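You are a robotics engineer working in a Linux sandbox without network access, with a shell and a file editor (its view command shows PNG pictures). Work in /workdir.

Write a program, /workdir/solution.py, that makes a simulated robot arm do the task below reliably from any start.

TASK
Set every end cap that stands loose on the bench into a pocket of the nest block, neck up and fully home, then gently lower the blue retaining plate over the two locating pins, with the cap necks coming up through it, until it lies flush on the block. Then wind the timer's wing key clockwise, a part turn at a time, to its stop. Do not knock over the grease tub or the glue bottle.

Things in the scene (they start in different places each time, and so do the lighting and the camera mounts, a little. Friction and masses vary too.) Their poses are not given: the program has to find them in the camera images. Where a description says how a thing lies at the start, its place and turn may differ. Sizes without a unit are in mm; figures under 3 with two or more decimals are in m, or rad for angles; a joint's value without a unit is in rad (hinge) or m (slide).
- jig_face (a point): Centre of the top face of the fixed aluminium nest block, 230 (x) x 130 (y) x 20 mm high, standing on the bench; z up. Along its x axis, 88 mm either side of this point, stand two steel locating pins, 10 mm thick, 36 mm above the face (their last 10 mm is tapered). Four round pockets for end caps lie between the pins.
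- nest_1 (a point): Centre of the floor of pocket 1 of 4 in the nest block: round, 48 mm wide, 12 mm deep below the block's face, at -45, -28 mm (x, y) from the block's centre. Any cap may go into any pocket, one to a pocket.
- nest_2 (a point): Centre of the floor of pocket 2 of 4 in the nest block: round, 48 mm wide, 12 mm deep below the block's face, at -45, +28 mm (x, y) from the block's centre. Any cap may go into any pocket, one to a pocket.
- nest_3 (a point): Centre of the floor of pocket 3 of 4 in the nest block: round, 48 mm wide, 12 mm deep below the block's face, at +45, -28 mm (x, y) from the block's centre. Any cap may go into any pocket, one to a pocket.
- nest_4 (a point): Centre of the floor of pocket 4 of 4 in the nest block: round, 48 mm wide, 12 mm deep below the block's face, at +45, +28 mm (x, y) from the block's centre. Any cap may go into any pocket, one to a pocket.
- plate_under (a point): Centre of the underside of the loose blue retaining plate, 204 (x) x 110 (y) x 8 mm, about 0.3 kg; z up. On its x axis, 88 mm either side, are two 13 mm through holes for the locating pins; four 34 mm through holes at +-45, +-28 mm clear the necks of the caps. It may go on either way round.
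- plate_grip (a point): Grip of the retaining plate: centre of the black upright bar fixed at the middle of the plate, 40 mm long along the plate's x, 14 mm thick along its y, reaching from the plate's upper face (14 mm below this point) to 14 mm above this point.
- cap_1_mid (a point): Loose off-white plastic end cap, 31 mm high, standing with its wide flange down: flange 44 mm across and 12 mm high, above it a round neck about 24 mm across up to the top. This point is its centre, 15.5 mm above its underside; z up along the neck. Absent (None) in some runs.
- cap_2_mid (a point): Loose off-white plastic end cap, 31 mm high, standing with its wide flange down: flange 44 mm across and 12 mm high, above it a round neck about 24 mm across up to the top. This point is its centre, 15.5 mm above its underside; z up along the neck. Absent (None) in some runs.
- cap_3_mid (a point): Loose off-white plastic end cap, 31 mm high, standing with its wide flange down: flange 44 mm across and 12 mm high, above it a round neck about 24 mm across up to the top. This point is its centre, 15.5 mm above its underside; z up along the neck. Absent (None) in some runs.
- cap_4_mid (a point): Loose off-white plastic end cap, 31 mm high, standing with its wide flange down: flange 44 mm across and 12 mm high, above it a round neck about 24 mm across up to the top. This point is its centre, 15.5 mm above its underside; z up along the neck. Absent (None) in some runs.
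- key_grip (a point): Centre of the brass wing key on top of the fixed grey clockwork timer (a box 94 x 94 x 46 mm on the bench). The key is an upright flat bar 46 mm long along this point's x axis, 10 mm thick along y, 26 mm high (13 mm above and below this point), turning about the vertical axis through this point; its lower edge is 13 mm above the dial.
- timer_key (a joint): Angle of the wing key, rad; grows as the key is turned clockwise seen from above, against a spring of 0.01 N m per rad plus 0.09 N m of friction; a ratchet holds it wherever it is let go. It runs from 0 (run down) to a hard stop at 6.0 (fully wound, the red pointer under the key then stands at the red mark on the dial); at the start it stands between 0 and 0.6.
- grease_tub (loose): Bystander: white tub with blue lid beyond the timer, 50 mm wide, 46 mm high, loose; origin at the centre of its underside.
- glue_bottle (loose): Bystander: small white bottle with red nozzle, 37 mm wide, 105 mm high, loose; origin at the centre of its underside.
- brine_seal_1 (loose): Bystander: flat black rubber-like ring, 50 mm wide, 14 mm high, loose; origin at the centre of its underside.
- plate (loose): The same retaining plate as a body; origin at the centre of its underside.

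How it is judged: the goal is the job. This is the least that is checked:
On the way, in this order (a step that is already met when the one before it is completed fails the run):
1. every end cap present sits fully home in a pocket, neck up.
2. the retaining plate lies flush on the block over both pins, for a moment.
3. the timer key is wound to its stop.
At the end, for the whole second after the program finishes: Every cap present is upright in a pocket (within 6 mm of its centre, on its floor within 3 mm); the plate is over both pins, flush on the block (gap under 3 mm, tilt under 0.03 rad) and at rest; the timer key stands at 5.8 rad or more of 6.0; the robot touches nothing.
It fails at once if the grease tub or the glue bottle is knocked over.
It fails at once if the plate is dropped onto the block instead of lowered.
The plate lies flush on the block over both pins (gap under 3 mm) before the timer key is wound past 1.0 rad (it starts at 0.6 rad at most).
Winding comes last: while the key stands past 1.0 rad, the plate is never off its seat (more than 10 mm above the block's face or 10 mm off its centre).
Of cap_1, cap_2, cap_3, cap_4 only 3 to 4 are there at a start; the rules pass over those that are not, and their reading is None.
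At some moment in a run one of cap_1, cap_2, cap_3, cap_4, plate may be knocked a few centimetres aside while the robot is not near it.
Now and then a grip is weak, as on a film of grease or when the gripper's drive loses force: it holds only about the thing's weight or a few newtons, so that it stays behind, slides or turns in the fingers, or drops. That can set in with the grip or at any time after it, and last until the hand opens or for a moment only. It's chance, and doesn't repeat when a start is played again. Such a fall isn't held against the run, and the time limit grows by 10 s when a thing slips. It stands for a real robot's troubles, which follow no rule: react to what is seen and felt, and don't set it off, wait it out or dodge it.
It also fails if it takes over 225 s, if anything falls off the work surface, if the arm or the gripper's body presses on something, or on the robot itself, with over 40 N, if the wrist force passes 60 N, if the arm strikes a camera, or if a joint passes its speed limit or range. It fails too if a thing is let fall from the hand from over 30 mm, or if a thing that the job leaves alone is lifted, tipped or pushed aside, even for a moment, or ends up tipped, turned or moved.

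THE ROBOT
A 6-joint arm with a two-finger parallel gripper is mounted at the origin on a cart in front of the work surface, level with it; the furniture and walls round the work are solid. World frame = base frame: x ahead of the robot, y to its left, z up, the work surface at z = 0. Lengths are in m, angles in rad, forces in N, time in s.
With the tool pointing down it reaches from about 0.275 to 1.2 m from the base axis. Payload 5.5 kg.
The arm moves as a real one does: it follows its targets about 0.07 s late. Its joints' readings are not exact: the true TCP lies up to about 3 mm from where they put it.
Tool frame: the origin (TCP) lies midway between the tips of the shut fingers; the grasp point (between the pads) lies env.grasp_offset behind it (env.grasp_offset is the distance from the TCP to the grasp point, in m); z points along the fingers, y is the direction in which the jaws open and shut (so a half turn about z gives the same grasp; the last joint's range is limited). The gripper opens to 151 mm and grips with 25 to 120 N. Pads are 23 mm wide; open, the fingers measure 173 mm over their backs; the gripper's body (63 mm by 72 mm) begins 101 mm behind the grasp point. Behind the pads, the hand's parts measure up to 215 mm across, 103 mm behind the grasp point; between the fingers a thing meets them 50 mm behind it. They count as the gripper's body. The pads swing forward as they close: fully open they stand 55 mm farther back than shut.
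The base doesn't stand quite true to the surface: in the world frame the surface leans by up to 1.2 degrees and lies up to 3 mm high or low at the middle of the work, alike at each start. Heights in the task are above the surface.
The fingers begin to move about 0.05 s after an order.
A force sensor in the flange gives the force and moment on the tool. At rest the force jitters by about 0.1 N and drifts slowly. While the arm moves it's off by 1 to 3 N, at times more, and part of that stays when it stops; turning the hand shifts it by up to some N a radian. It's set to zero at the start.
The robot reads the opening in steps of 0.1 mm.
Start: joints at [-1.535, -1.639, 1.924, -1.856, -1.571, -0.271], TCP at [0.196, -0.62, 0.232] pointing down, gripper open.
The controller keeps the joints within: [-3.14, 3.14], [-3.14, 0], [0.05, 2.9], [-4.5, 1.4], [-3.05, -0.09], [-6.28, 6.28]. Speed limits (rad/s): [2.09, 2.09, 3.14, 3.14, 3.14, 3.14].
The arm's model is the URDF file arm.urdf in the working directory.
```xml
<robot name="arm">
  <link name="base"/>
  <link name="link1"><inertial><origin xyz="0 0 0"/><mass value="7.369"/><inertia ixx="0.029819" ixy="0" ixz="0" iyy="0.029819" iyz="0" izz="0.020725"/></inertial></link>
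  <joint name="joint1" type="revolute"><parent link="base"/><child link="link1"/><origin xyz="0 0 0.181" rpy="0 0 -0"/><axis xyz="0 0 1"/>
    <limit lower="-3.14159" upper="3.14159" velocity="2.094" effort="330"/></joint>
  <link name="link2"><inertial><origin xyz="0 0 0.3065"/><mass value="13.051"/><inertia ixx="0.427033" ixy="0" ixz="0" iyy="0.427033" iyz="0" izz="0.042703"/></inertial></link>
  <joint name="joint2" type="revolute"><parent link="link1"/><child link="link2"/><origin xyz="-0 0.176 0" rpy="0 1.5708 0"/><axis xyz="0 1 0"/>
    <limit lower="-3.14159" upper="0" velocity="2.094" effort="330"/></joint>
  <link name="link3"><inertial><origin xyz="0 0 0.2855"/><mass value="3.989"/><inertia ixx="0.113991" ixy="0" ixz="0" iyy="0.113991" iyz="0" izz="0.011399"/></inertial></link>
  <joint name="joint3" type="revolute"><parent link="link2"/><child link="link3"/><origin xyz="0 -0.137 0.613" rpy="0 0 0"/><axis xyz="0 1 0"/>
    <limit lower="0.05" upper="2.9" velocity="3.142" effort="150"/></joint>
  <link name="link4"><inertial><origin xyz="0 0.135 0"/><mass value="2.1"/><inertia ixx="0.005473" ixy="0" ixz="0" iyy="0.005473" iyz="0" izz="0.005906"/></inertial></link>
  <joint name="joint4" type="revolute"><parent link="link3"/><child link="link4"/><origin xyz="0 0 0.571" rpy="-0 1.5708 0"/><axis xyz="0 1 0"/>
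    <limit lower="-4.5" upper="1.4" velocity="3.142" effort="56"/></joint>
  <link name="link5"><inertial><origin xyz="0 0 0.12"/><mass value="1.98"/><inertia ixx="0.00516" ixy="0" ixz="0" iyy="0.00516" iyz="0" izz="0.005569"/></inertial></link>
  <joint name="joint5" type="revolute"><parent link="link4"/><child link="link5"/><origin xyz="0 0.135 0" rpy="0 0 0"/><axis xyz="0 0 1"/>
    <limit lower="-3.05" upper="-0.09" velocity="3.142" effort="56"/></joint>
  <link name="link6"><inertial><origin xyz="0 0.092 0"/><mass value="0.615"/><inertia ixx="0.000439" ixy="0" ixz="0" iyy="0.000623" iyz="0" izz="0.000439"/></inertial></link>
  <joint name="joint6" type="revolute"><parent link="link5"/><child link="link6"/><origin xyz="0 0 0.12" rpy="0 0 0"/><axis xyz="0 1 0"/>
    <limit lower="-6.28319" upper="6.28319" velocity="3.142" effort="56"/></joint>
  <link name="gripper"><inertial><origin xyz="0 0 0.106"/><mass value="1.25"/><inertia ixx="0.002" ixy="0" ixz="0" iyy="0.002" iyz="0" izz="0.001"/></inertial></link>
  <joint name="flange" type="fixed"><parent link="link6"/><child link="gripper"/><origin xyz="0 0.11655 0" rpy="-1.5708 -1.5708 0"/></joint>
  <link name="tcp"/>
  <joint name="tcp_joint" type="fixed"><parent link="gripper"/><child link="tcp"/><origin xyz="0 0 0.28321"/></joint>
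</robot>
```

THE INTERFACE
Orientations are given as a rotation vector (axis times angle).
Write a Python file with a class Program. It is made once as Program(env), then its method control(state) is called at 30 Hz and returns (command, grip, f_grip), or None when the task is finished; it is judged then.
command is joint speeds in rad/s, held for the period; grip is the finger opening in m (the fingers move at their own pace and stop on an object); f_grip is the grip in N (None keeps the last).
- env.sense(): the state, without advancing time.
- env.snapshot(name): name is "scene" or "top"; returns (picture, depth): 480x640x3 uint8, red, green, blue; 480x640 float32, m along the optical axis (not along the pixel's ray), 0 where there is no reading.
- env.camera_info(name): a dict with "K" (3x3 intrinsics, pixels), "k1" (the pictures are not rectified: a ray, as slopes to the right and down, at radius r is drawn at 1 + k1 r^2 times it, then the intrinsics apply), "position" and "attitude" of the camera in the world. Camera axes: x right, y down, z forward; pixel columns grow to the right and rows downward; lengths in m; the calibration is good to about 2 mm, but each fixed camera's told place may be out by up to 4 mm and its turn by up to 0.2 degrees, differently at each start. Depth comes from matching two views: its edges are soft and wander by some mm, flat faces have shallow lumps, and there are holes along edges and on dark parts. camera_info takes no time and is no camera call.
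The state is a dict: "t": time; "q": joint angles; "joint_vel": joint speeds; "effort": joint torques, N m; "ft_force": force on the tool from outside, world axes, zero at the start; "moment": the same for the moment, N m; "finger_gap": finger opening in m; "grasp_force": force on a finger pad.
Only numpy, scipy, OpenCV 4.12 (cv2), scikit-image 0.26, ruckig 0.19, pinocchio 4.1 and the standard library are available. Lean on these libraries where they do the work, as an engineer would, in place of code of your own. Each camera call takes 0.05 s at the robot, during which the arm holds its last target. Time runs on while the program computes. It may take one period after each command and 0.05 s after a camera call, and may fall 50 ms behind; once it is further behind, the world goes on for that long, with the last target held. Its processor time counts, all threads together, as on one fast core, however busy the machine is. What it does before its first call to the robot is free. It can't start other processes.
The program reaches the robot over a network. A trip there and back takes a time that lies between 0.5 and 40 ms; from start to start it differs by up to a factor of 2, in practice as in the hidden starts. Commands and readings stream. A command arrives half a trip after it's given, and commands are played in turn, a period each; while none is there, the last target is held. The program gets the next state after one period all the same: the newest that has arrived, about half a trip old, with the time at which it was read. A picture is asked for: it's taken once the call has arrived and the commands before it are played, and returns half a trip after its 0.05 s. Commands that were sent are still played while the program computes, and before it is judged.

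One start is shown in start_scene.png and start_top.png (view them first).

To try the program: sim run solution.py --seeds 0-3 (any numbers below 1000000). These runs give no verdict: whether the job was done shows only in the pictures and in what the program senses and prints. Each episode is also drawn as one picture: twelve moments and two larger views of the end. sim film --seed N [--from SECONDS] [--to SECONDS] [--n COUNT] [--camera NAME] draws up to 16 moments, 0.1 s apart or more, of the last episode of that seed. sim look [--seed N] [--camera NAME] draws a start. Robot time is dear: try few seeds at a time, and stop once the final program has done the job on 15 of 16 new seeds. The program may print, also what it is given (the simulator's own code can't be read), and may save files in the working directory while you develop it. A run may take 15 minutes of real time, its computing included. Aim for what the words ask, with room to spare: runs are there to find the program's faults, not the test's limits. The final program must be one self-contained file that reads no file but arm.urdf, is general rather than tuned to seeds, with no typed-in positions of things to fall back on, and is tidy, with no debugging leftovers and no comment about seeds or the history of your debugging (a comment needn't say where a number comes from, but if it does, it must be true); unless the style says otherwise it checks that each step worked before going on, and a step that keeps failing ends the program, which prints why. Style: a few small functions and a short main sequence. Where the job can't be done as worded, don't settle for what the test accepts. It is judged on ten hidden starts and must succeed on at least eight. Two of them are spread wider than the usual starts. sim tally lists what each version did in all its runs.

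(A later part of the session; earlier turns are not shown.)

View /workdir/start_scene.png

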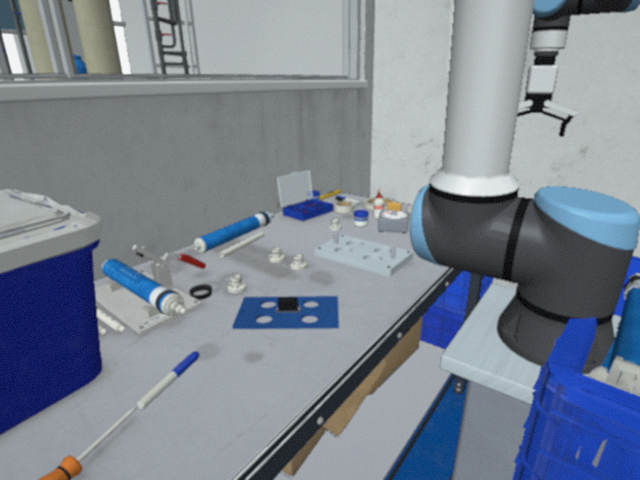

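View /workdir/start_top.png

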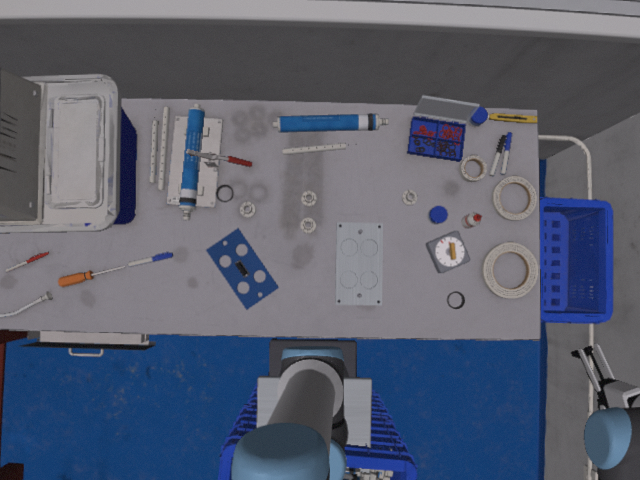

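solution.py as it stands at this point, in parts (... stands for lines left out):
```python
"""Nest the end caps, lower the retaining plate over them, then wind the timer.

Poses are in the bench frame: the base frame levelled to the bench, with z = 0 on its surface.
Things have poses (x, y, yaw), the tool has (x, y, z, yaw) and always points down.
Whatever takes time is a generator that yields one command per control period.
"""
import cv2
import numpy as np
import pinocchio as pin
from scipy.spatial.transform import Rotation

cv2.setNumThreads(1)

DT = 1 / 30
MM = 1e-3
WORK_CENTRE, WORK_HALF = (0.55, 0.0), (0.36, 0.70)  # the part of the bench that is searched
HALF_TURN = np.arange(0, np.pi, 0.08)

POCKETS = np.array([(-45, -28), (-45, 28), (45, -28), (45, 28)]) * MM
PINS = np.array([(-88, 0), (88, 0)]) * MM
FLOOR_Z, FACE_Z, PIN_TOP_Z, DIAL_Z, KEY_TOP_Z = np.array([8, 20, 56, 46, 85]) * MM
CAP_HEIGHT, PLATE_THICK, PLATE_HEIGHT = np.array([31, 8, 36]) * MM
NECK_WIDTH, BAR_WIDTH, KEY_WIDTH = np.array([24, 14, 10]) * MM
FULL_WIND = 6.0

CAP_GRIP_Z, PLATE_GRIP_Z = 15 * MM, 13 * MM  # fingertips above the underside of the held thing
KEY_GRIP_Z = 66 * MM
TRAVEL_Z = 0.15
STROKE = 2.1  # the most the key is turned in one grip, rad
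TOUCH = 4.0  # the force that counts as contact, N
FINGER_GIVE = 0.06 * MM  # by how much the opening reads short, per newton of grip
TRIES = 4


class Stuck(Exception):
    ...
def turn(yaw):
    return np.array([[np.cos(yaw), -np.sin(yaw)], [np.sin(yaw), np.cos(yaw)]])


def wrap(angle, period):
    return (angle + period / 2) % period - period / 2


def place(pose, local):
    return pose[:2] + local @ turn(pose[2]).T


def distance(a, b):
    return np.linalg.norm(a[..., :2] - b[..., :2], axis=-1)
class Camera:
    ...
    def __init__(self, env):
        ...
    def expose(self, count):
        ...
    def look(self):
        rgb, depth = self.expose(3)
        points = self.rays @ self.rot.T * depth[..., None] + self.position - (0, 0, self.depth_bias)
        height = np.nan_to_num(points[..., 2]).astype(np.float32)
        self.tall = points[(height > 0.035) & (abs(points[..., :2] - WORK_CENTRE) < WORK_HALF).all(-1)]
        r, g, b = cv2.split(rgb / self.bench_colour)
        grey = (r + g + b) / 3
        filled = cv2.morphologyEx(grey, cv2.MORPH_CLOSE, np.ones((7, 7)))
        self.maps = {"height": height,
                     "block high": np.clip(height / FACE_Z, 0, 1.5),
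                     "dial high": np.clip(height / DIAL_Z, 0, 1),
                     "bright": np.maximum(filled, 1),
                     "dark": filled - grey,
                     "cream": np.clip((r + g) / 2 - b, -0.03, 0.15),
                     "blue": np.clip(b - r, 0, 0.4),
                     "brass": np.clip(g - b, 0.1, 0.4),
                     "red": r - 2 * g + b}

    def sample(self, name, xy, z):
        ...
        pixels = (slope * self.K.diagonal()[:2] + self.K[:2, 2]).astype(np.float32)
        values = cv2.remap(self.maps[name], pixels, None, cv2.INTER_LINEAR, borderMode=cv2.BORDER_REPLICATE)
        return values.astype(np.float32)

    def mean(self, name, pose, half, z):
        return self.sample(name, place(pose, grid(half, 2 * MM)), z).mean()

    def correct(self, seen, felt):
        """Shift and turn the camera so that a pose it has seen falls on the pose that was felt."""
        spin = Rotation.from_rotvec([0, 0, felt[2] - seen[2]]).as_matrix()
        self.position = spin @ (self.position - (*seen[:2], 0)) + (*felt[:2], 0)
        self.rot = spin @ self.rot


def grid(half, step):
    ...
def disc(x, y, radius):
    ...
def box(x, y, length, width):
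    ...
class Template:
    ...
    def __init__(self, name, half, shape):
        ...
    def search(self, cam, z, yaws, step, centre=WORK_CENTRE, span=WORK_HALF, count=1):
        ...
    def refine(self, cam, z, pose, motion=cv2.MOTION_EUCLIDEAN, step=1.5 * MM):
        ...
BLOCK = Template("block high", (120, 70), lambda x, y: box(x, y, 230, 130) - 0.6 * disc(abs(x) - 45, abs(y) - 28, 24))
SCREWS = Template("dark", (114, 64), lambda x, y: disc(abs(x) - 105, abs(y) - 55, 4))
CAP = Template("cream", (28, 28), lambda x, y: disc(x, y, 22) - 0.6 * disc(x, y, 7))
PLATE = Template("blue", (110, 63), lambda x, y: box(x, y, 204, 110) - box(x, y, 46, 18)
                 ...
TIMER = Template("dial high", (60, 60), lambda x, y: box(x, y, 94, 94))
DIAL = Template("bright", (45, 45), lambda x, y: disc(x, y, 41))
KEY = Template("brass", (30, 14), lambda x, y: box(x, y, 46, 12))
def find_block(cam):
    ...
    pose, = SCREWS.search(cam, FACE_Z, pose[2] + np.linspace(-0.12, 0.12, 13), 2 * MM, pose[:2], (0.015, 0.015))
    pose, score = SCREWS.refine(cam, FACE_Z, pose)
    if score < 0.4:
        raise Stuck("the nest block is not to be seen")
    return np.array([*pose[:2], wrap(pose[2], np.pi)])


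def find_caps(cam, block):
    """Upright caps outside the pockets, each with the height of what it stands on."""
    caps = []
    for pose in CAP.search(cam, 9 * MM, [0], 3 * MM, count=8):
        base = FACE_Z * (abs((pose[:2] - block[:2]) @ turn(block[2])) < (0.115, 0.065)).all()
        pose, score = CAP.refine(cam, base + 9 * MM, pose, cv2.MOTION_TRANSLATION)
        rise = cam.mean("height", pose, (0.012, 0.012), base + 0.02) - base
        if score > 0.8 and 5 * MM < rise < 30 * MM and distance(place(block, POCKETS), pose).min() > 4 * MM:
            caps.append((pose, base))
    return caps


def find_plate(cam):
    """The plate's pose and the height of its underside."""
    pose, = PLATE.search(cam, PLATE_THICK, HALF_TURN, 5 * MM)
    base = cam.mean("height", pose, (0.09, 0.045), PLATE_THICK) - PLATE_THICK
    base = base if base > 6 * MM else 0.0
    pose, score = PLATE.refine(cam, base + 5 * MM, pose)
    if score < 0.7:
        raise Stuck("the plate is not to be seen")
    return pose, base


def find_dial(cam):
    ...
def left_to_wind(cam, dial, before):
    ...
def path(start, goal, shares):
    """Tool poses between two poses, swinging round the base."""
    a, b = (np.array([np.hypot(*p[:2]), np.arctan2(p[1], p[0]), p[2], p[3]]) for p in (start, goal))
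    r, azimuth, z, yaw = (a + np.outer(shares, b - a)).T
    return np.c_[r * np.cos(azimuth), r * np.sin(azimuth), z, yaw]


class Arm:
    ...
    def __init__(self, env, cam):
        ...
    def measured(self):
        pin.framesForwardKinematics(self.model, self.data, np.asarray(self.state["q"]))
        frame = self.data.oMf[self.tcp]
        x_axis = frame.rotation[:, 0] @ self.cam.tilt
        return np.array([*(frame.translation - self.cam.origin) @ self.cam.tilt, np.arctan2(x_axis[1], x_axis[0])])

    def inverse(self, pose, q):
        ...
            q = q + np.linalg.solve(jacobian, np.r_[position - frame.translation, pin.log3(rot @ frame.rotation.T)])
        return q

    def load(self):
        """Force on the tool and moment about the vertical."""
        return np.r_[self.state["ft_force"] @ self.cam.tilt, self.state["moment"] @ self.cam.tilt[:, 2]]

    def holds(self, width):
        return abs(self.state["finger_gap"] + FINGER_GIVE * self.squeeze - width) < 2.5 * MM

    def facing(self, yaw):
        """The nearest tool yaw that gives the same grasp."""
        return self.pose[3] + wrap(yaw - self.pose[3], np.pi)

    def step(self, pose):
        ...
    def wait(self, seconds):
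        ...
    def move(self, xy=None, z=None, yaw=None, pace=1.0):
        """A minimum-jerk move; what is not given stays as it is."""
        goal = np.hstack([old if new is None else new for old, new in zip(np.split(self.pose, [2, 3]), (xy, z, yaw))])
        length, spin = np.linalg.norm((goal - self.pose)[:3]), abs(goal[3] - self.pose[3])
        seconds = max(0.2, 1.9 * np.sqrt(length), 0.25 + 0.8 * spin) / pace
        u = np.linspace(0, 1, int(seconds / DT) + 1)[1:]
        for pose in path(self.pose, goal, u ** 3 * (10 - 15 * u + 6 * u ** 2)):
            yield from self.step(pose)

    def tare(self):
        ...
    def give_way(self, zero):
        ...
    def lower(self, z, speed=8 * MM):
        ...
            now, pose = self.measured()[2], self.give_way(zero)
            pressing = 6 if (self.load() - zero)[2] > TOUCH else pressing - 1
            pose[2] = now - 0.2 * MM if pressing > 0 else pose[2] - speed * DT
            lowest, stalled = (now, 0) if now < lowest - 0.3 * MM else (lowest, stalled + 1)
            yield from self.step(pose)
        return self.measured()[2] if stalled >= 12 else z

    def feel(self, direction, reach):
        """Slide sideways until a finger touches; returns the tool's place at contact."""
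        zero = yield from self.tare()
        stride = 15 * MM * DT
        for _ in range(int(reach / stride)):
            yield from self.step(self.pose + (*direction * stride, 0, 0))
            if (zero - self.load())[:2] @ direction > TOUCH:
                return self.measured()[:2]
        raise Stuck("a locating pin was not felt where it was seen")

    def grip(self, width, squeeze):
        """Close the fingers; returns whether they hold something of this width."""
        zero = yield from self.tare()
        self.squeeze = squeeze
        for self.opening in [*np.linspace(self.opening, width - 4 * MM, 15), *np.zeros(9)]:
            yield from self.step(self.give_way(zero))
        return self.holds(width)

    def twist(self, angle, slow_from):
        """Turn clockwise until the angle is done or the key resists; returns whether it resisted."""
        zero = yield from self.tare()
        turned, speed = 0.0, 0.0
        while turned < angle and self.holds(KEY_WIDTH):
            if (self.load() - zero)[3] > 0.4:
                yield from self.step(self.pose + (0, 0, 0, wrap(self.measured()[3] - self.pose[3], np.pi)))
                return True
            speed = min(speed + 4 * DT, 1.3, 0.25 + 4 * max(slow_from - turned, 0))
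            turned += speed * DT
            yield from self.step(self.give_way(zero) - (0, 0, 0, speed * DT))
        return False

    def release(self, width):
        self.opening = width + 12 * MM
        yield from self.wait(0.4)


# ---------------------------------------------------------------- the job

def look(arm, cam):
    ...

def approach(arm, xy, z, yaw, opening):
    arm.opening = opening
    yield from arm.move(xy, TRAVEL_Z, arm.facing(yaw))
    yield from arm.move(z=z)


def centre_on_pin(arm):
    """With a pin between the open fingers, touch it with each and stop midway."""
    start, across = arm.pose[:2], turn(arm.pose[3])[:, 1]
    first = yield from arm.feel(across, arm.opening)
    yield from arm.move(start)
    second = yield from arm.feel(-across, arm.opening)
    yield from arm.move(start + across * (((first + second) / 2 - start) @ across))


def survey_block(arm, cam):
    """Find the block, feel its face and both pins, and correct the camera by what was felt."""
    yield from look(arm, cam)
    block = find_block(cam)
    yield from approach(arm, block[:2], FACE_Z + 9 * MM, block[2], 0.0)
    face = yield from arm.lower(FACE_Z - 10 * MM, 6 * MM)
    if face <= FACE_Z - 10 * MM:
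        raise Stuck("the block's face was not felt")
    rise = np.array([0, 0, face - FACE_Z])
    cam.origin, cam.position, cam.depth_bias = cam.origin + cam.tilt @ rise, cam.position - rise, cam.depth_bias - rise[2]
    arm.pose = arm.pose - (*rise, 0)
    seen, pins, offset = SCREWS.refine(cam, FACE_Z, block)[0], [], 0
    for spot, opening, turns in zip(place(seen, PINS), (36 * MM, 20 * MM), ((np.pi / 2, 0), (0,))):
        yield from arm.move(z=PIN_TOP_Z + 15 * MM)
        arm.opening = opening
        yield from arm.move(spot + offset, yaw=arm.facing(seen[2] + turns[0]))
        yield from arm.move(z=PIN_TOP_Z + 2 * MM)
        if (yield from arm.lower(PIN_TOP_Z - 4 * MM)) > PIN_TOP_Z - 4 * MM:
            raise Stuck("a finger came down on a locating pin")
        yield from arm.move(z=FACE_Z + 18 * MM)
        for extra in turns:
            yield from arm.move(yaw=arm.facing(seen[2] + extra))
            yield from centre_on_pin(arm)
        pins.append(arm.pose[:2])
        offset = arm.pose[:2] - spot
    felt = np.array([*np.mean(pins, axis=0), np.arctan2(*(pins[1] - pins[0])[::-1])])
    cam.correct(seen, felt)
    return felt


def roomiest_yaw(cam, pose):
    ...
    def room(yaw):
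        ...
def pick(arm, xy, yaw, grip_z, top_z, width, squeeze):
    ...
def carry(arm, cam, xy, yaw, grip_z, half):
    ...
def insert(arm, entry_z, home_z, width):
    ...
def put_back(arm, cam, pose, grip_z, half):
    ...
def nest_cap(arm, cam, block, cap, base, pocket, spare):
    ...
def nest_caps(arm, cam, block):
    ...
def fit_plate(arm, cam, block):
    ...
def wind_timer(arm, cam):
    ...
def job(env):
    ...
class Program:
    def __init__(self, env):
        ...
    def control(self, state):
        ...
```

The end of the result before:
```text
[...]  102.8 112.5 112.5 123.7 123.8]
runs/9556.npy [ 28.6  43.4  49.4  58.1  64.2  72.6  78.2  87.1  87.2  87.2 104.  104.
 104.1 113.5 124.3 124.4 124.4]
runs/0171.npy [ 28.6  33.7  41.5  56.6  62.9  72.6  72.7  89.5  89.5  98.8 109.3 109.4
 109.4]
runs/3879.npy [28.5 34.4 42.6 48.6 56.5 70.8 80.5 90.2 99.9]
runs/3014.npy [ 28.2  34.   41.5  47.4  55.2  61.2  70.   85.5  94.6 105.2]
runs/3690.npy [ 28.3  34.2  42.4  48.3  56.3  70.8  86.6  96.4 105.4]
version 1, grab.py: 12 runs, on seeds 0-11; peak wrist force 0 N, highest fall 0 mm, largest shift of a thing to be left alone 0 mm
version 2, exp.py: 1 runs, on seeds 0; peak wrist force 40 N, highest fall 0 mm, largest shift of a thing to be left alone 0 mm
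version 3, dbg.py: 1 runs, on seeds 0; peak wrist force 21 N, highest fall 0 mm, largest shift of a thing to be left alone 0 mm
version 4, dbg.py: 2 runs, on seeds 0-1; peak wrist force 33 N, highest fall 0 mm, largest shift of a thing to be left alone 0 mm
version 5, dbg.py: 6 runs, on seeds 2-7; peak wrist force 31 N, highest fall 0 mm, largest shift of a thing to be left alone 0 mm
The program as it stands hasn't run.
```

```bash
cd /workdir; python - <<'E'
s=open('solution.py').read()
def rep(a,b):
    global s
    assert s.count(a)==1,a
    s=s.replace(a,b)
def between(a,b,new):
    global s
    i,j=s.index(a),s.index(b); s=s[:i]+new+s[j:]
rep('''CAP_HEIGHT, PLATE_THICK, PLATE_HEIGHT = np.array([31, 8, 36]) * MM
NECK_WIDTH, BAR_WIDTH, KEY_WIDTH = np.array([24, 14, 10]) * MM
FULL_WIND = 6.0

CAP_GRIP_Z, PLATE_GRIP_Z = 15 * MM, 13 * MM  # fingertips above the underside of the held thing
KEY_GRIP_Z = 66 * MM
''','''PLATE_THICK = 8 * MM
FULL_WIND = 6.0

# width: between the pads; top, tips: the thing's top and the fingertips above its underside;
# slide: allowance for its sliding down in the fingers; half: half-size of thing and hand seen from above
Grasp = namedtuple("Grasp", "name width squeeze top tips slide half", defaults=(None, None))
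NECK = Grasp("a cap", 24 * MM, 25, 31 * MM, 15 * MM, 12 * MM, (0.04, 0.055))
BAR = Grasp("the plate", 14 * MM, 70, 36 * MM, 13 * MM, 25 * MM, (0.135, 0.08))
WING = Grasp("the key", 10 * MM, 50, KEY_TOP_Z, 66 * MM)

''')
rep("import cv2\n","from collections import namedtuple\n\nimport cv2\n")
rep("self.tall = points[(height > 0.035)","self.things = points[(height > 0.013)")
between("def find_caps","def find_plate",'''def has_neck(cam, xy, base):
    """A cap's neck shows as dark rings, where bench and pocket floor are plain."""
    return cam.mean("dark", (*xy, 0), (0.012, 0.012), base + 0.02) > 0.045


def find_caps(cam, block):
    """The upright caps: the place of each and the height of what it stands on."""
    caps = []
    for pose in CAP.search(cam, 9 * MM, [0], 3 * MM, count=10):
        base = FACE_Z * (abs((pose[:2] - block[:2]) @ turn(block[2])) < (0.115, 0.065)).all()
        if distance(place(block, POCKETS), pose).min() < 5 * MM:
            base = FLOOR_Z
        pose, score = CAP.refine(cam, base + 9 * MM, pose, cv2.MOTION_TRANSLATION)
        rise = cam.mean("height", pose, (0.012, 0.012), base + 0.02) - base
        if score > 0.77 and 2 * MM < rise < 32 * MM and has_neck(cam, pose[:2], base):
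            caps.append((pose[:2], base))
    return caps


''')
rep('''        length, spin = np.linalg.norm((goal - self.pose)[:3]), abs(goal[3] - self.pose[3])
        seconds = max(0.2, 1.9 * np.sqrt(length), 0.25 + 0.8 * spin) / pace
''','''        length, swing = np.linalg.norm((goal - self.pose)[:3]), azimuth(goal) - azimuth(self.pose)
        spin = goal[3] - self.pose[3] - swing
        seconds = max(1.9 * np.sqrt(length), 0.1 + 1.25 * abs(swing), 0.25 + 0.8 * abs(spin)) / pace
''')
rep('''    a, b = (np.array([np.hypot(*p[:2]), np.arctan2(p[1], p[0]), p[2], p[3]]) for p in (start, goal))
    r, azimuth, z, yaw = (a + np.outer(shares, b - a)).T
    return np.c_[r * np.cos(azimuth), r * np.sin(azimuth), z, yaw]''','''    a, b = (np.array([np.hypot(*p[:2]), azimuth(p), p[2], p[3]]) for p in (start, goal))
    radius, angle, z, yaw = (a + np.outer(shares, b - a)).T
    return np.c_[radius * np.cos(angle), radius * np.sin(angle), z, yaw]''')
rep('''def place(pose''','''def azimuth(xy):
    return np.arctan2(xy[1], xy[0])


def place(pose''')
rep("np.arctan2(x_axis[1], x_axis[0])","azimuth(x_axis)")
rep("np.arctan2(*(pins[1] - pins[0])[::-1])","azimuth(pins[1] - pins[0])")
rep('''    def holds(self, width):
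        return abs(self.state["finger_gap"] + FINGER_GIVE * self.squeeze - width) < 2.5 * MM
''','''    def holds(self, grasp):
        return abs(self.state["finger_gap"] + FINGER_GIVE * grasp.squeeze - grasp.width) < 2.5 * MM

    def empty(self):
        return self.state["finger_gap"] < 5 * MM
''')
between("    def grip(","    def twist(",'''    def grip(self, grasp):
        """Close the fingers gently, yielding to a thing that is off centre."""
        zero = yield from self.tare()
        self.squeeze = grasp.squeeze
        for opening in [*np.linspace(self.opening, grasp.width - 4 * MM, 15), *np.zeros(9)]:
            self.opening = opening
            yield from self.step(self.give_way(zero))

''')
rep("self.holds(KEY_WIDTH)","self.holds(WING)")
rep('''    def release(self, width):
        self.opening = width + 12 * MM''','''    def release(self, grasp):
        self.opening = grasp.width + 14 * MM''')
rep('''    def correct(self''','''    def raise_bench(self, rise):
        """Move the bench frame's zero of height up."""
        self.origin = self.origin + self.tilt[:, 2] * rise
        self.position = self.position - (0, 0, rise)
        self.depth_bias -= rise

    def correct(self''')
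between("def centre_on_pin","def job(",'''def feel_face(arm, cam, block):
    """Touch the block's face and set the bench frame's height by it."""
    lowest = FACE_Z - 10 * MM
    yield from approach(arm, block[:2], FACE_Z + 10 * MM, block[2], 0.0)
    face = yield from arm.lower(lowest, 6 * MM)
    if face <= lowest:
        raise Stuck("the block's face was not felt")
    cam.raise_bench(face - FACE_Z)
    arm.pose = arm.pose - (0, 0, face - FACE_Z, 0)


def centre_on_pin(arm):
    """With a pin between the open fingers, touch it with each and stop midway."""
    start, across = arm.pose[:2], turn(arm.pose[3])[:, 1]
    for _ in range(TRIES):
        reach = []
        for side in (across, -across):
            reach.append((yield from arm.feel(side, arm.opening)))
            yield from arm.move(start)
        if abs(sum(reach) + PIN_WIDTH - arm.opening) < 2 * MM:
            yield from arm.move(start + across * (reach[0] - reach[1]) / 2)
            return
    raise Stuck("a locating pin was not felt where it was seen")


def feel_pin(arm, xy, opening, yaws):
    """A pin's place, made exact in the direction of the jaws at each of the tool yaws."""
    yield from arm.move(z=PIN_TOP_Z + 15 * MM)
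    arm.opening = opening
    yield from arm.move(xy, yaw=arm.facing(yaws[0]))
    yield from arm.move(z=PIN_TOP_Z + 3 * MM)
    if (yield from arm.lower(PIN_TOP_Z - 6 * MM)) > PIN_TOP_Z - 6 * MM:
        raise Stuck("a finger came down on a locating pin")
    yield from arm.move(z=FACE_Z + 18 * MM)
    for yaw in yaws:
        yield from arm.move(yaw=arm.facing(yaw))
        yield from centre_on_pin(arm)
    return arm.pose[:2]


def survey_block(arm, cam):
    """Find the block, feel its face and both pins, and correct the camera by what was felt."""
    yield from look(arm, cam)
    yield from feel_face(arm, cam, find_block(cam))
    seen = find_block(cam)
    first, second = place(seen, PINS)
    near = yield from feel_pin(arm, first, 36 * MM, (seen[2] + np.pi / 2, seen[2]))
    far = yield from feel_pin(arm, near + second - first, 22 * MM, (seen[2],))
    felt = np.array([*(near + far) / 2, azimuth(far - near)])
    cam.correct(seen, felt)
    return felt


def roomiest_yaw(cam, xy):
    """The tool yaw at which the fingers, which widen upwards, stay farthest from a cap's neighbours."""
    others = cam.things[(distance(cam.things, xy) > 0.028) & (distance(cam.things, xy) < 0.12)]

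    def room(yaw):
        along, across = abs((others[:, :2] - xy) @ turn(yaw)).T
        return np.maximum(along - 0.015, across - 0.025 - 0.4 * others[:, 2]).min(initial=0.03)
    return max(HALF_TURN, key=room)


def pick(arm, grasp, xy, yaw, base=0.0):
    """Come down round a thing and grip it; returns whether it is held.

    A thing that lies up on something is found by touch: the fingers land on it and draw back a little.
    """
    yield from approach(arm, xy, (base and base + 12 * MM) + grasp.top + 3 * MM, yaw, grasp.width + 14 * MM)
    reached = yield from arm.lower(grasp.tips, 10 * MM)
    if reached > grasp.tips:
        yield from arm.move(z=reached + 5 * MM)
    yield from arm.grip(grasp)
    if not arm.holds(grasp):
        print(grasp.name, "was missed")
    return arm.holds(grasp)


def carry(arm, cam, grasp, xy, yaw):
    """Lift the held thing clear of what lies under its way and take it over xy."""
    goal, tall = np.array([*xy, 0, arm.facing(yaw)]), cam.things[cam.things[:, 2] > 0.045]
    under = np.any([(abs((tall[:, :2] - pose[:2]) @ turn(pose[3])) < grasp.half).all(1)
                    for pose in path(arm.pose, goal, np.linspace(0, 1, 20))], axis=0)
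    top = max(PIN_TOP_Z, 1.15 * tall[under, 2].max(initial=0))  # thin tops read low
    yield from arm.move(z=top + grasp.slide + grasp.tips, pace=0.8)
    if not arm.empty():
        yield from arm.move(xy, yaw=goal[3], pace=0.8)


def insert(arm, grasp, entry, seat, tolerance):
    """Lower the held thing from above the entry height to its seat; returns whether it got there.

    The jaws centre a thing only in their own direction, so further tries are shifted across them.
    """
    centre, along, clear = arm.pose[:2], turn(arm.pose[3])[:, 0], entry + grasp.slide + grasp.tips
    for shift in np.array([0, 2.5, -2.5]) * MM:
        if arm.empty():
            break
        yield from arm.move(centre + shift * along, clear)
        reached = yield from arm.lower(seat + grasp.tips - 4 * MM)
        if reached < seat + grasp.tips + tolerance and not arm.empty():
            return True
        clear = min(clear, max(reached, entry + grasp.tips) + 3 * MM)
        yield from arm.move(z=clear, pace=0.5)
    print(grasp.name, "slipped out" if arm.empty() else "did not go home")
    return False


def put_back(arm, cam, grasp, xy, yaw):
    """Set whatever is still held down on the bench, to be gripped afresh."""
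    yield from carry(arm, cam, grasp, xy, yaw)
    if not arm.empty():
        yield from arm.move(z=grasp.slide + grasp.tips + 5 * MM)
        yield from arm.lower(grasp.tips - 4 * MM)


def nest_caps(arm, cam, block):
    """A pocket counts as filled once a cap was felt to land on its floor and is then seen in it."""
    pockets, filled, total = place(block, POCKETS), [], 3
    for tries_left in reversed(range(len(pockets) + TRIES)):
        yield from look(arm, cam)
        filled = [i for i in filled if has_neck(cam, pockets[i], FLOOR_Z)]
        caps = [(xy, base) for xy, base in find_caps(cam, block) if (distance(pockets[filled], xy) > 0.01).all()]
        total = max(total, len(filled) + len(caps))
        if len(filled) == min(total, len(pockets)):
            return
        if not caps or not tries_left:
            break
        xy, base = max(caps, key=lambda cap: (cap[1], -distance(cap[0], block)))
        yaw = roomiest_yaw(cam, xy)
        if not base:
            spare = xy, yaw
        i = min(set(range(len(pockets))) - set(filled), key=lambda i: distance(pockets[i], xy))
        if (yield from pick(arm, NECK, xy, yaw, base)):
            yield from carry(arm, cam, NECK, pockets[i], block[2] + np.pi / 2)
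            if (yield from insert(arm, NECK, FACE_Z, FLOOR_Z, 7 * MM)):
                filled.append(i)
            else:
                yield from put_back(arm, cam, NECK, *spare)
        yield from arm.release(NECK)
    raise Stuck(f"only {len(filled)} of {total} caps are home, and {len(caps)} more stand upright in view")


def fit_plate(arm, cam, block):
    plate, base = find_plate(cam)
    spare = plate[:2], plate[2]
    for _ in range(TRIES):
        if (yield from pick(arm, BAR, plate[:2], plate[2], base)):
            yield from carry(arm, cam, BAR, block[:2], block[2])
            if not (yield from insert(arm, BAR, PIN_TOP_Z, FACE_Z, 3.5 * MM)):
                yield from put_back(arm, cam, BAR, *spare)
        yield from arm.release(BAR)
        yield from look(arm, cam)
        plate, base = find_plate(cam)
        if distance(plate, block) < 4 * MM and abs(wrap(plate[2] - block[2], np.pi)) < 0.04 and base < FACE_Z + 5 * MM:
            return
    raise Stuck("the plate could not be seated on the block")


def wind_timer(arm, cam):
    """Wind in strokes until the stop is felt and the key is then seen to point at the red mark."""
    dial = find_dial(cam)
    left = left_to_wind(cam, dial, FULL_WIND)
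    for _ in range(round(FULL_WIND / STROKE) + TRIES):
        stopped = False
        if (yield from pick(arm, WING, dial[:2], dial[2] + left)):
            stopped = yield from arm.twist(min(STROKE, left + 0.25), left - 0.1)
        yield from arm.release(WING)
        yield from look(arm, cam)
        left = left_to_wind(cam, dial, left)
        if stopped and abs(left) < 0.15:
            return
    raise Stuck(f"the key stays {left:.2f} rad short of its stop")


''')
between("    def feel(","    def grip(",'''    def feel(self, direction, reach):
        """Slide sideways until a finger touches; returns how far the tool went."""
        zero = yield from self.tare()
        start, stride = self.pose[:2], 15 * MM * DT
        for _ in range(int(reach / stride)):
            yield from self.step(self.pose + (*direction * stride, 0, 0))
            if (zero - self.load())[:2] @ direction > TOUCH:
                break
        return (self.measured()[:2] - start) @ direction

''')
rep("PLATE_THICK = 8 * MM","PLATE_THICK, PIN_WIDTH = 8 * MM, 10 * MM")
open('solution.py','w').write(s)
E
sed -i "s/'survey_block','carry','put_back'/'survey_block','pick','insert','put_back'/; s/('lower','grip','twist'): setattr/('lower','twist'): setattr/" trace.txt
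cat > t5.py <<'E'
import glob,sh,solution as S,numpy as np
for f in sorted(glob.glob('runs/*.pkl')):
    L=list(sh.cams(f[5:9]));b=S.find_block(L[1][1]);o=[];dk=[]
    for t,c in L[:5]:
        caps=S.find_caps(c,b);o.append(''.join('b' if z==0 else 'P' for _,z in caps)+':%d'%sum(S.has_neck(c,p,.008) for p in S.place(b,S.POCKETS)))
        dk+=[c.mean('dark',(*p,0),(.012,.012),z+.02) for p,z in caps]
    print(f,o,round(min(dk),3))
E
python t5.py; python - <<'E'
exec(open('/workdir/t3.py').read().split('for i in')[0].replace("data/","/workdir/data/"))
for i in range(12):
    c=S.Camera(Env(i));c.look();print(len(S.find_caps(c,S.find_block(c))),end=' ')
E
```

```text
runs/0171.pkl ['bbb:0', 'bbb:0', 'Pbb:1', 'PPb:2', 'PPP:3'] 0.11
runs/1867.pkl ['bbbb:0', 'bbbb:0', 'Pbbb:1', 'PPbb:2', 'PPPb:3'] 0.106
runs/3014.pkl ['bbb:0', 'bbb:0', 'Pbb:1', 'PbP:2', 'PPP:3'] 0.095
runs/3690.pkl ['bbb:0', 'bbb:0', 'bbP:1', 'PPb:2', 'PPP:3'] 0.189
runs/3879.pkl ['bbb:0', 'bbb:0', 'bbP:1', 'PbP:2', 'PPP:3'] 0.19
runs/4781.pkl ['bbbb:0', 'bbbb:0', 'bPbb:1', 'PPbb:2', 'PPPb:3'] 0.116
runs/5301.pkl ['bbbb:0', 'bbbb:0', 'bbbP:1', 'bbPP:2', 'PbPP:3'] 0.102
runs/8975.pkl ['bbb:0', 'bbb:0', 'Pbb:1', 'PPb:2', 'PPP:3'] 0.123
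runs/9556.pkl ['bbbb:0', 'bbbb:0', 'bPbb:1', 'PbPb:2', 'PPbP:3'] 0.116
3 3 4 4 4 3 4 3 3 3 3 4
```

```bash
cd /workdir; cat > inj1.txt <<'E'

_pick=pick;_off={'a cap':[(3.6,0),(9,0),(0,20)],'the plate':[(25,0),(3.5,0)],'the key':[(0,3)]}
def pick(arm,grasp,xy,yaw,base=0.0):
    o=_off[grasp.name].pop(0) if _off[grasp.name] else (0,0)
    print('inject',o)
    return (yield from _pick(arm,grasp,xy+turn(yaw)@np.array(o)*MM,yaw,base))
E
cat > inj2.txt <<'E'

_ins=insert;_off={'a cap':[(7,0),(-45,0)],'the plate':[(12,25)]}
def insert(arm,grasp,entry,seat,tol):
    if _off[grasp.name]:
        o=_off[grasp.name].pop(0);print('inject set-down',o)
        b=_S['block'];sg=np.sign(((arm.pose[:2]-b[:2])@turn(b[2]))[0]) if grasp is NECK else 1
        yield from arm.move(arm.pose[:2]+turn(b[2])@np.array(o)*MM*sg)
        yield from arm.move(z=entry+grasp.tips+5*MM)
        yield from arm.lower(seat+grasp.tips)
        yield from arm.release(grasp)
        arm.opening=0;yield from arm.move(z=.12)
        return False
    return (yield from _ins(arm,grasp,entry,seat,tol))
_sb=survey_block
def survey_block(a,c):
    _S['block']=yield from _sb(a,c);return _S['block']
E
sed -i 's/arm.opening=0;yield from arm.move(z=.12)/yield from arm.move(z=.12);arm.opening=0;yield from arm.wait(.5)/' inj2.txt
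cat solution.py trace.txt inj1.txt > dbg1.py; cat solution.py trace.txt inj2.txt > dbg2.py; sim run dbg1.py --seeds 1 --film; sim run dbg2.py --seeds 5 --film
```

```text
seed 1: stopped at 188.47 s: the program stopped with an error, or used up its computing time (188.47 s, 1.09 s of it while the program computed)
  peaks (forces smoothed over 0.04 s; joint_speed as a share of its limit): {'wrist_N': 20.78, 'joint_speed': 0.69}
  printed:
    Traceback (most recent call last):
      File "/workdir/dbg1.py", line 652, in _control
        np.save(n+'.npy',_S['log']);_pk.dump((_S['rays'].astype('f4'),_S['shots']),open(n+'.pkl','wb'));print('saved',n)
                                    ~~~~~~~~^^^^^^^^^^^^^^^^^^^^^^^^^^^^^^^^^^^^^^^^^^^^^^^^^^^^^^^^^^^
    OSError: [Errno 27] File too large
    0.3 find_block [ 0.5411 -0.0119  0.2688]
    5.4 lower 0.0193 dxy [-0.2  0. ] gap 0.0 F 24
    5.4 find_block [ 0.5412 -0.0119  0.2687]
    9.1 lower 0.0500 dxy [0. 0.] gap 35.9 F 2
    20.2 lower 0.0500 dxy [0. 0.] gap 22.0 F 2
    22.9 survey_block [ 0.5419 -0.016   0.2675] dxy  gap 22.0 F 25
    25.2 find_caps (([0.5968 0.209 ] 0.0000) ([ 0.6261 -0.1397] 0.0000) ([0.5504 0.1099] 0.0000))
    inject (3.6, 0)
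    30.8 lower 0.0150 dxy [0. 0.] gap 38.0 F 2
    31.9 pick True dxy  gap 22.1 F 12
    37.0 lower 0.0351 dxy [0. 0.] gap 22.0 F 10
    38.9 lower 0.0354 dxy [0. 0.] gap 22.0 F 7
    42.1 lower 0.0237 dxy [0. 0.] gap 22.0 F 10
    42.1 insert True dxy [-0.7  2.4] gap 22.0 F 10
    44.9 find_caps (([0.5768 0.0248] 0.0080) ([0.5968 0.2091] 0.0000) ([ 0.6261 -0.1397] 0.0000))
    inject (9, 0)
    49.4 lower 0.0150 dxy [0. 0.] gap 38.0 F 2
    50.5 pick True dxy  gap 22.6 F 9
    55.5 lower 0.0343 dxy [0. 0.] gap 22.5 F 11
    57.5 lower 0.0342 dxy [0. 0.] gap 22.5 F 7
    59.5 lower 0.0343 dxy [0. 0.] gap 22.5 F 10
    a cap did not go home
    60.0 insert False dxy [-0.7  2.4] gap 22.5 F 9
    65.5 lower 0.0152 dxy [-0.  0.] gap 22.5 F 14
    65.5 put_back None dxy  gap 22.5 F 14
    68.0 find_caps (([0.5769 0.0247] 0.0080) ([0.5968 0.2091] 0.0000) ([ 0.6173 -0.1403] 0.0000))
    inject (0, 20)
    71.7 lower 0.0295 dxy [-0.  0.] gap 38.0 F 14
    a cap was missed
    73.0 pick False dxy  gap 0.0 F 14
    75.6 find_caps (([0.5769 0.0247] 0.0080) ([ 0.6176 -0.1405] 0.0000) ([0.5968 0.2091] 0.0000))
    inject (0, 0)
    80.2 lower 0.0150 dxy [0. 0.] gap 38.0 F 2
    81.2 pick True dxy  gap 22.6 F 9
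    87.7 lower 0.0228 dxy [-0.  0.] gap 22.5 F 13
    87.7 insert True dxy [-0.  0.] gap 22.5 F 13
    90.4 find_caps (([0.5769 0.0247] 0.0080) ([0.5968 0.2092] 0.0000) ([ 0.593  -0.0319] 0.0080))
    inject (0, 0)
    95.4 lower 0.0150 dxy [0. 0.] gap 38.0 F 2
    96.5 pick True dxy  gap 21.7 F 11
    102.4 lower 0.0233 dxy [-0.  0.] gap 21.7 F 15
    102.4 insert True dxy [-0.  0.] gap 21.7 F 13
    105.2 find_caps (([0.5769 0.0247] 0.0080) ([ 0.593  -0.0319] 0.0080) ([ 0.4914 -0.0003] 0.0080))
    105.2 find_plate ([0.3959 0.3285 0.1527] 0.0000)
    inject (25, 0)
    111.4 lower 0.0130 dxy [0. 0.] gap 28.0 F 3
    112.4 pick True dxy  gap 8.8 F 26
    118.9 lower 0.0684 dxy [0. 0.] gap 8.4 F 5
    121.1 lower 0.0682 dxy [0. 0.] gap 8.4 F 6
    123.4 lower 0.0685 dxy [0. 0.] gap 8.4 F 6
    the plate did not go home
    123.9 insert False dxy [-2.4 -0.7] gap 8.4 F 6
    130.4 lower 0.0138 dxy [-0.  0.] gap 8.4 F 15
    130.4 put_back None dxy  gap 8.4 F 14
    134.1 find_plate ([0.3712 0.326  0.1561] 0.0000)
    inject (3.5, 0)
    140.4 lower 0.0130 dxy [0. 0.] gap 28.0 F 2
    141.5 pick True dxy  gap 9.7 F 28
    153.6 lower 0.0350 dxy [2.9 0.2] gap 9.5 F 16
    153.6 insert True dxy [2.9 0.2] gap 9.5 F 16
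    156.3 find_plate ([ 0.541  -0.0169  0.2672] 0.0172)
    156.3 find_dial [ 0.3366 -0.3865  0.08  ]
    156.3 left_to_wind 5.8426
    inject (0, 3)
    160.5 lower 0.0660 dxy [0. 0.] gap 24.0 F 2
    161.6 pick True dxy  gap 6.8 F 13
    163.6 twist False dxy [ 0.8 -0.1] gap 6.7 F 9
    166.1 left_to_wind 3.7618
    inject (0, 0)
    170.7 lower 0.0660 dxy [0. 0.] gap 24.0 F 3
    171.8 pick True dxy  gap 6.8 F 15
    173.8 twist False dxy [0.  2.4] gap 6.8 F 14
    177.9 left_to_wind 1.6655
    inject (0, 0)
    182.0 lower 0.0660 dxy [0. 0.] gap 24.0 F 3
    183.1 pick True dxy  gap 6.8 F 21
    185.4 twist True dxy [-0.8  0.3] gap 6.8 F 7
    188.3 left_to_wind 0.0428
    done: caps nested, plate seated, timer wound
seed 1 drawn, picture: /workdir/pics/film_23_1.png
1 run
seed 5: stopped at 222.01 s: the program stopped with an error, or used up its computing time (222.01 s, 0.99 s of it while the program computed)
  peaks (forces smoothed over 0.04 s; joint_speed as a share of its limit): {'wrist_N': 26.95, 'joint_speed': 0.69}
  printed:
    Traceback (most recent call last):
      File "/workdir/dbg2.py", line 652, in _control
        np.save(n+'.npy',_S['log']);_pk.dump((_S['rays'].astype('f4'),_S['shots']),open(n+'.pkl','wb'));print('saved',n)
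                                    ~~~~~~~~^^^^^^^^^^^^^^^^^^^^^^^^^^^^^^^^^^^^^^^^^^^^^^^^^^^^^^^^^^^
    OSError: [Errno 27] File too large
    0.3 find_block [ 0.4951 -0.0708 -0.1318]
    5.3 lower 0.0192 dxy [-0.2  0. ] gap 0.0 F 23
    5.3 find_block [ 0.4951 -0.0708 -0.1317]
    8.9 lower 0.0500 dxy [0. 0.] gap 35.9 F 2
    20.0 lower 0.0500 dxy [0. 0.] gap 22.0 F 3
    22.7 survey_block [ 0.4933 -0.0708 -0.1289] dxy  gap 22.0 F 24
    26.1 find_caps (([ 0.6556 -0.1064] 0.0000) ([0.6287 0.0308] 0.0000) ([0.6452 0.1038] 0.0000))
    30.7 lower 0.0150 dxy [0. 0.] gap 38.0 F 2
    31.8 pick True dxy  gap 22.1 F 9
    inject set-down (7, 0)
    36.2 lower 0.0345 dxy [0. 0.] gap 22.0 F 13
    38.1 put_back None dxy  gap -0.0 F 2
    40.5 find_caps (([ 0.5325 -0.1035] 0.0080) ([0.6288 0.0308] 0.0000) ([0.6452 0.1038] 0.0000))
    47.2 lower 0.0178 dxy [-0.2  0.1] gap 38.0 F 33
    48.5 pick True dxy  gap 23.8 F 31
    inject set-down (-45, 0)
    52.3 lower 0.0230 dxy [0. 0.] gap 0.0 F 3
    54.2 put_back None dxy  gap 0.0 F 3
    56.6 find_caps (([ 0.5325 -0.1034] 0.0080) ([0.6286 0.0307] 0.0000) ([0.6452 0.1037] 0.0000))
    63.2 lower 0.0178 dxy [-0.2  0.1] gap 38.0 F 34
    64.5 pick True dxy  gap 22.4 F 35
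    71.0 lower 0.0231 dxy [-0.  0.] gap 22.2 F 16
    71.0 insert True dxy [-0.  0.] gap 22.2 F 14
    73.6 find_caps (([ 0.5347 -0.105 ] 0.0080) ([0.6286 0.0307] 0.0000) ([0.6452 0.1038] 0.0000))
    78.7 lower 0.0150 dxy [0. 0.] gap 38.0 F 2
    79.7 pick True dxy  gap 22.5 F 8
    85.5 lower 0.0190 dxy [0. 0.] gap 22.9 F 6
    85.5 insert True dxy [0. 0.] gap 22.9 F 4
    88.1 find_caps (([ 0.5347 -0.105 ] 0.0080) ([ 0.5416 -0.0487] 0.0080) ([0.6453 0.1038] 0.0000))
    93.1 lower 0.0150 dxy [0. 0.] gap 38.0 F 2
    94.2 pick True dxy  gap 21.8 F 10
    100.9 lower 0.0227 dxy [-0.  0.] gap 21.7 F 17
    100.9 insert True dxy [-0.  0.] gap 21.7 F 15
    103.5 find_caps (([ 0.5348 -0.105 ] 0.0080) ([ 0.5415 -0.0487] 0.0080) ([ 0.4528 -0.0376] 0.0080))
    103.5 find_plate ([0.4752 0.31   0.8818] 0.0000)
    109.8 lower 0.0130 dxy [0. 0.] gap 28.0 F 3
    110.8 pick True dxy  gap 9.8 F 26
    inject set-down (12, 25)
    114.9 lower 0.0696 dxy [0. 0.] gap 9.7 F 10
    116.5 put_back None dxy  gap 0.0 F 1
    120.0 find_plate ([0.5054 0.0214 3.0079] 0.0170)
    125.1 lower 0.0503 dxy [-0.  0.] gap 28.0 F 13
    the plate was missed
    126.4 pick False dxy  gap 0.0 F 13
    129.0 find_plate ([0.506  0.0258 3.0138] 0.0104)
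    136.0 lower 0.0241 dxy [-0.  0.] gap 28.0 F 15
    137.3 pick True dxy  gap 11.6 F 28
    146.6 lower 0.0423 dxy [0.  1.2] gap 8.5 F 10
    152.3 lower 0.0413 dxy [-1.1  1.2] gap 8.5 F 18
    158.5 lower 0.0418 dxy [1.2 0.9] gap 8.5 F 9
    the plate did not go home
    159.1 insert False dxy [-1.3  1.2] gap 8.5 F 19
    164.8 lower 0.0218 dxy [0. 0.] gap 8.5 F 10
    164.8 put_back None dxy  gap 8.5 F 9
    168.2 find_plate ([0.4754 0.3109 0.8803] 0.0000)
    174.4 lower 0.0130 dxy [0. 0.] gap 28.0 F 2
    175.5 pick True dxy  gap 9.8 F 25
    186.1 lower 0.0338 dxy [-0.  0.] gap 9.7 F 14
    186.1 insert True dxy [-0.  0.] gap 9.7 F 12
    189.9 find_plate ([ 0.4926 -0.071   3.0122] 0.0185)
    189.9 find_dial [ 0.5009 -0.2806  6.17  ]
    189.9 left_to_wind 5.7287
    194.3 lower 0.0660 dxy [0. 0.] gap 24.0 F 2
    195.4 pick True dxy  gap 6.8 F 20
    197.4 twist False dxy [0.1 0. ] gap 6.8 F 4
    200.4 left_to_wind 3.6428
    205.5 lower 0.0660 dxy [0. 0.] gap 24.0 F 2
    206.6 pick True dxy  gap 6.8 F 20
    208.6 twist False dxy [0.  0.2] gap 6.8 F 7
    213.3 left_to_wind 1.5654
    217.7 lower 0.0660 dxy [0. 0.] gap 24.0 F 3
    218.7 pick True dxy  gap 6.8 F 15
    221.0 twist True dxy [-0.3  0.3] gap 6.8 F 10
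seed 5 drawn, picture: /workdir/pics/film_24_5.png
1 run
```

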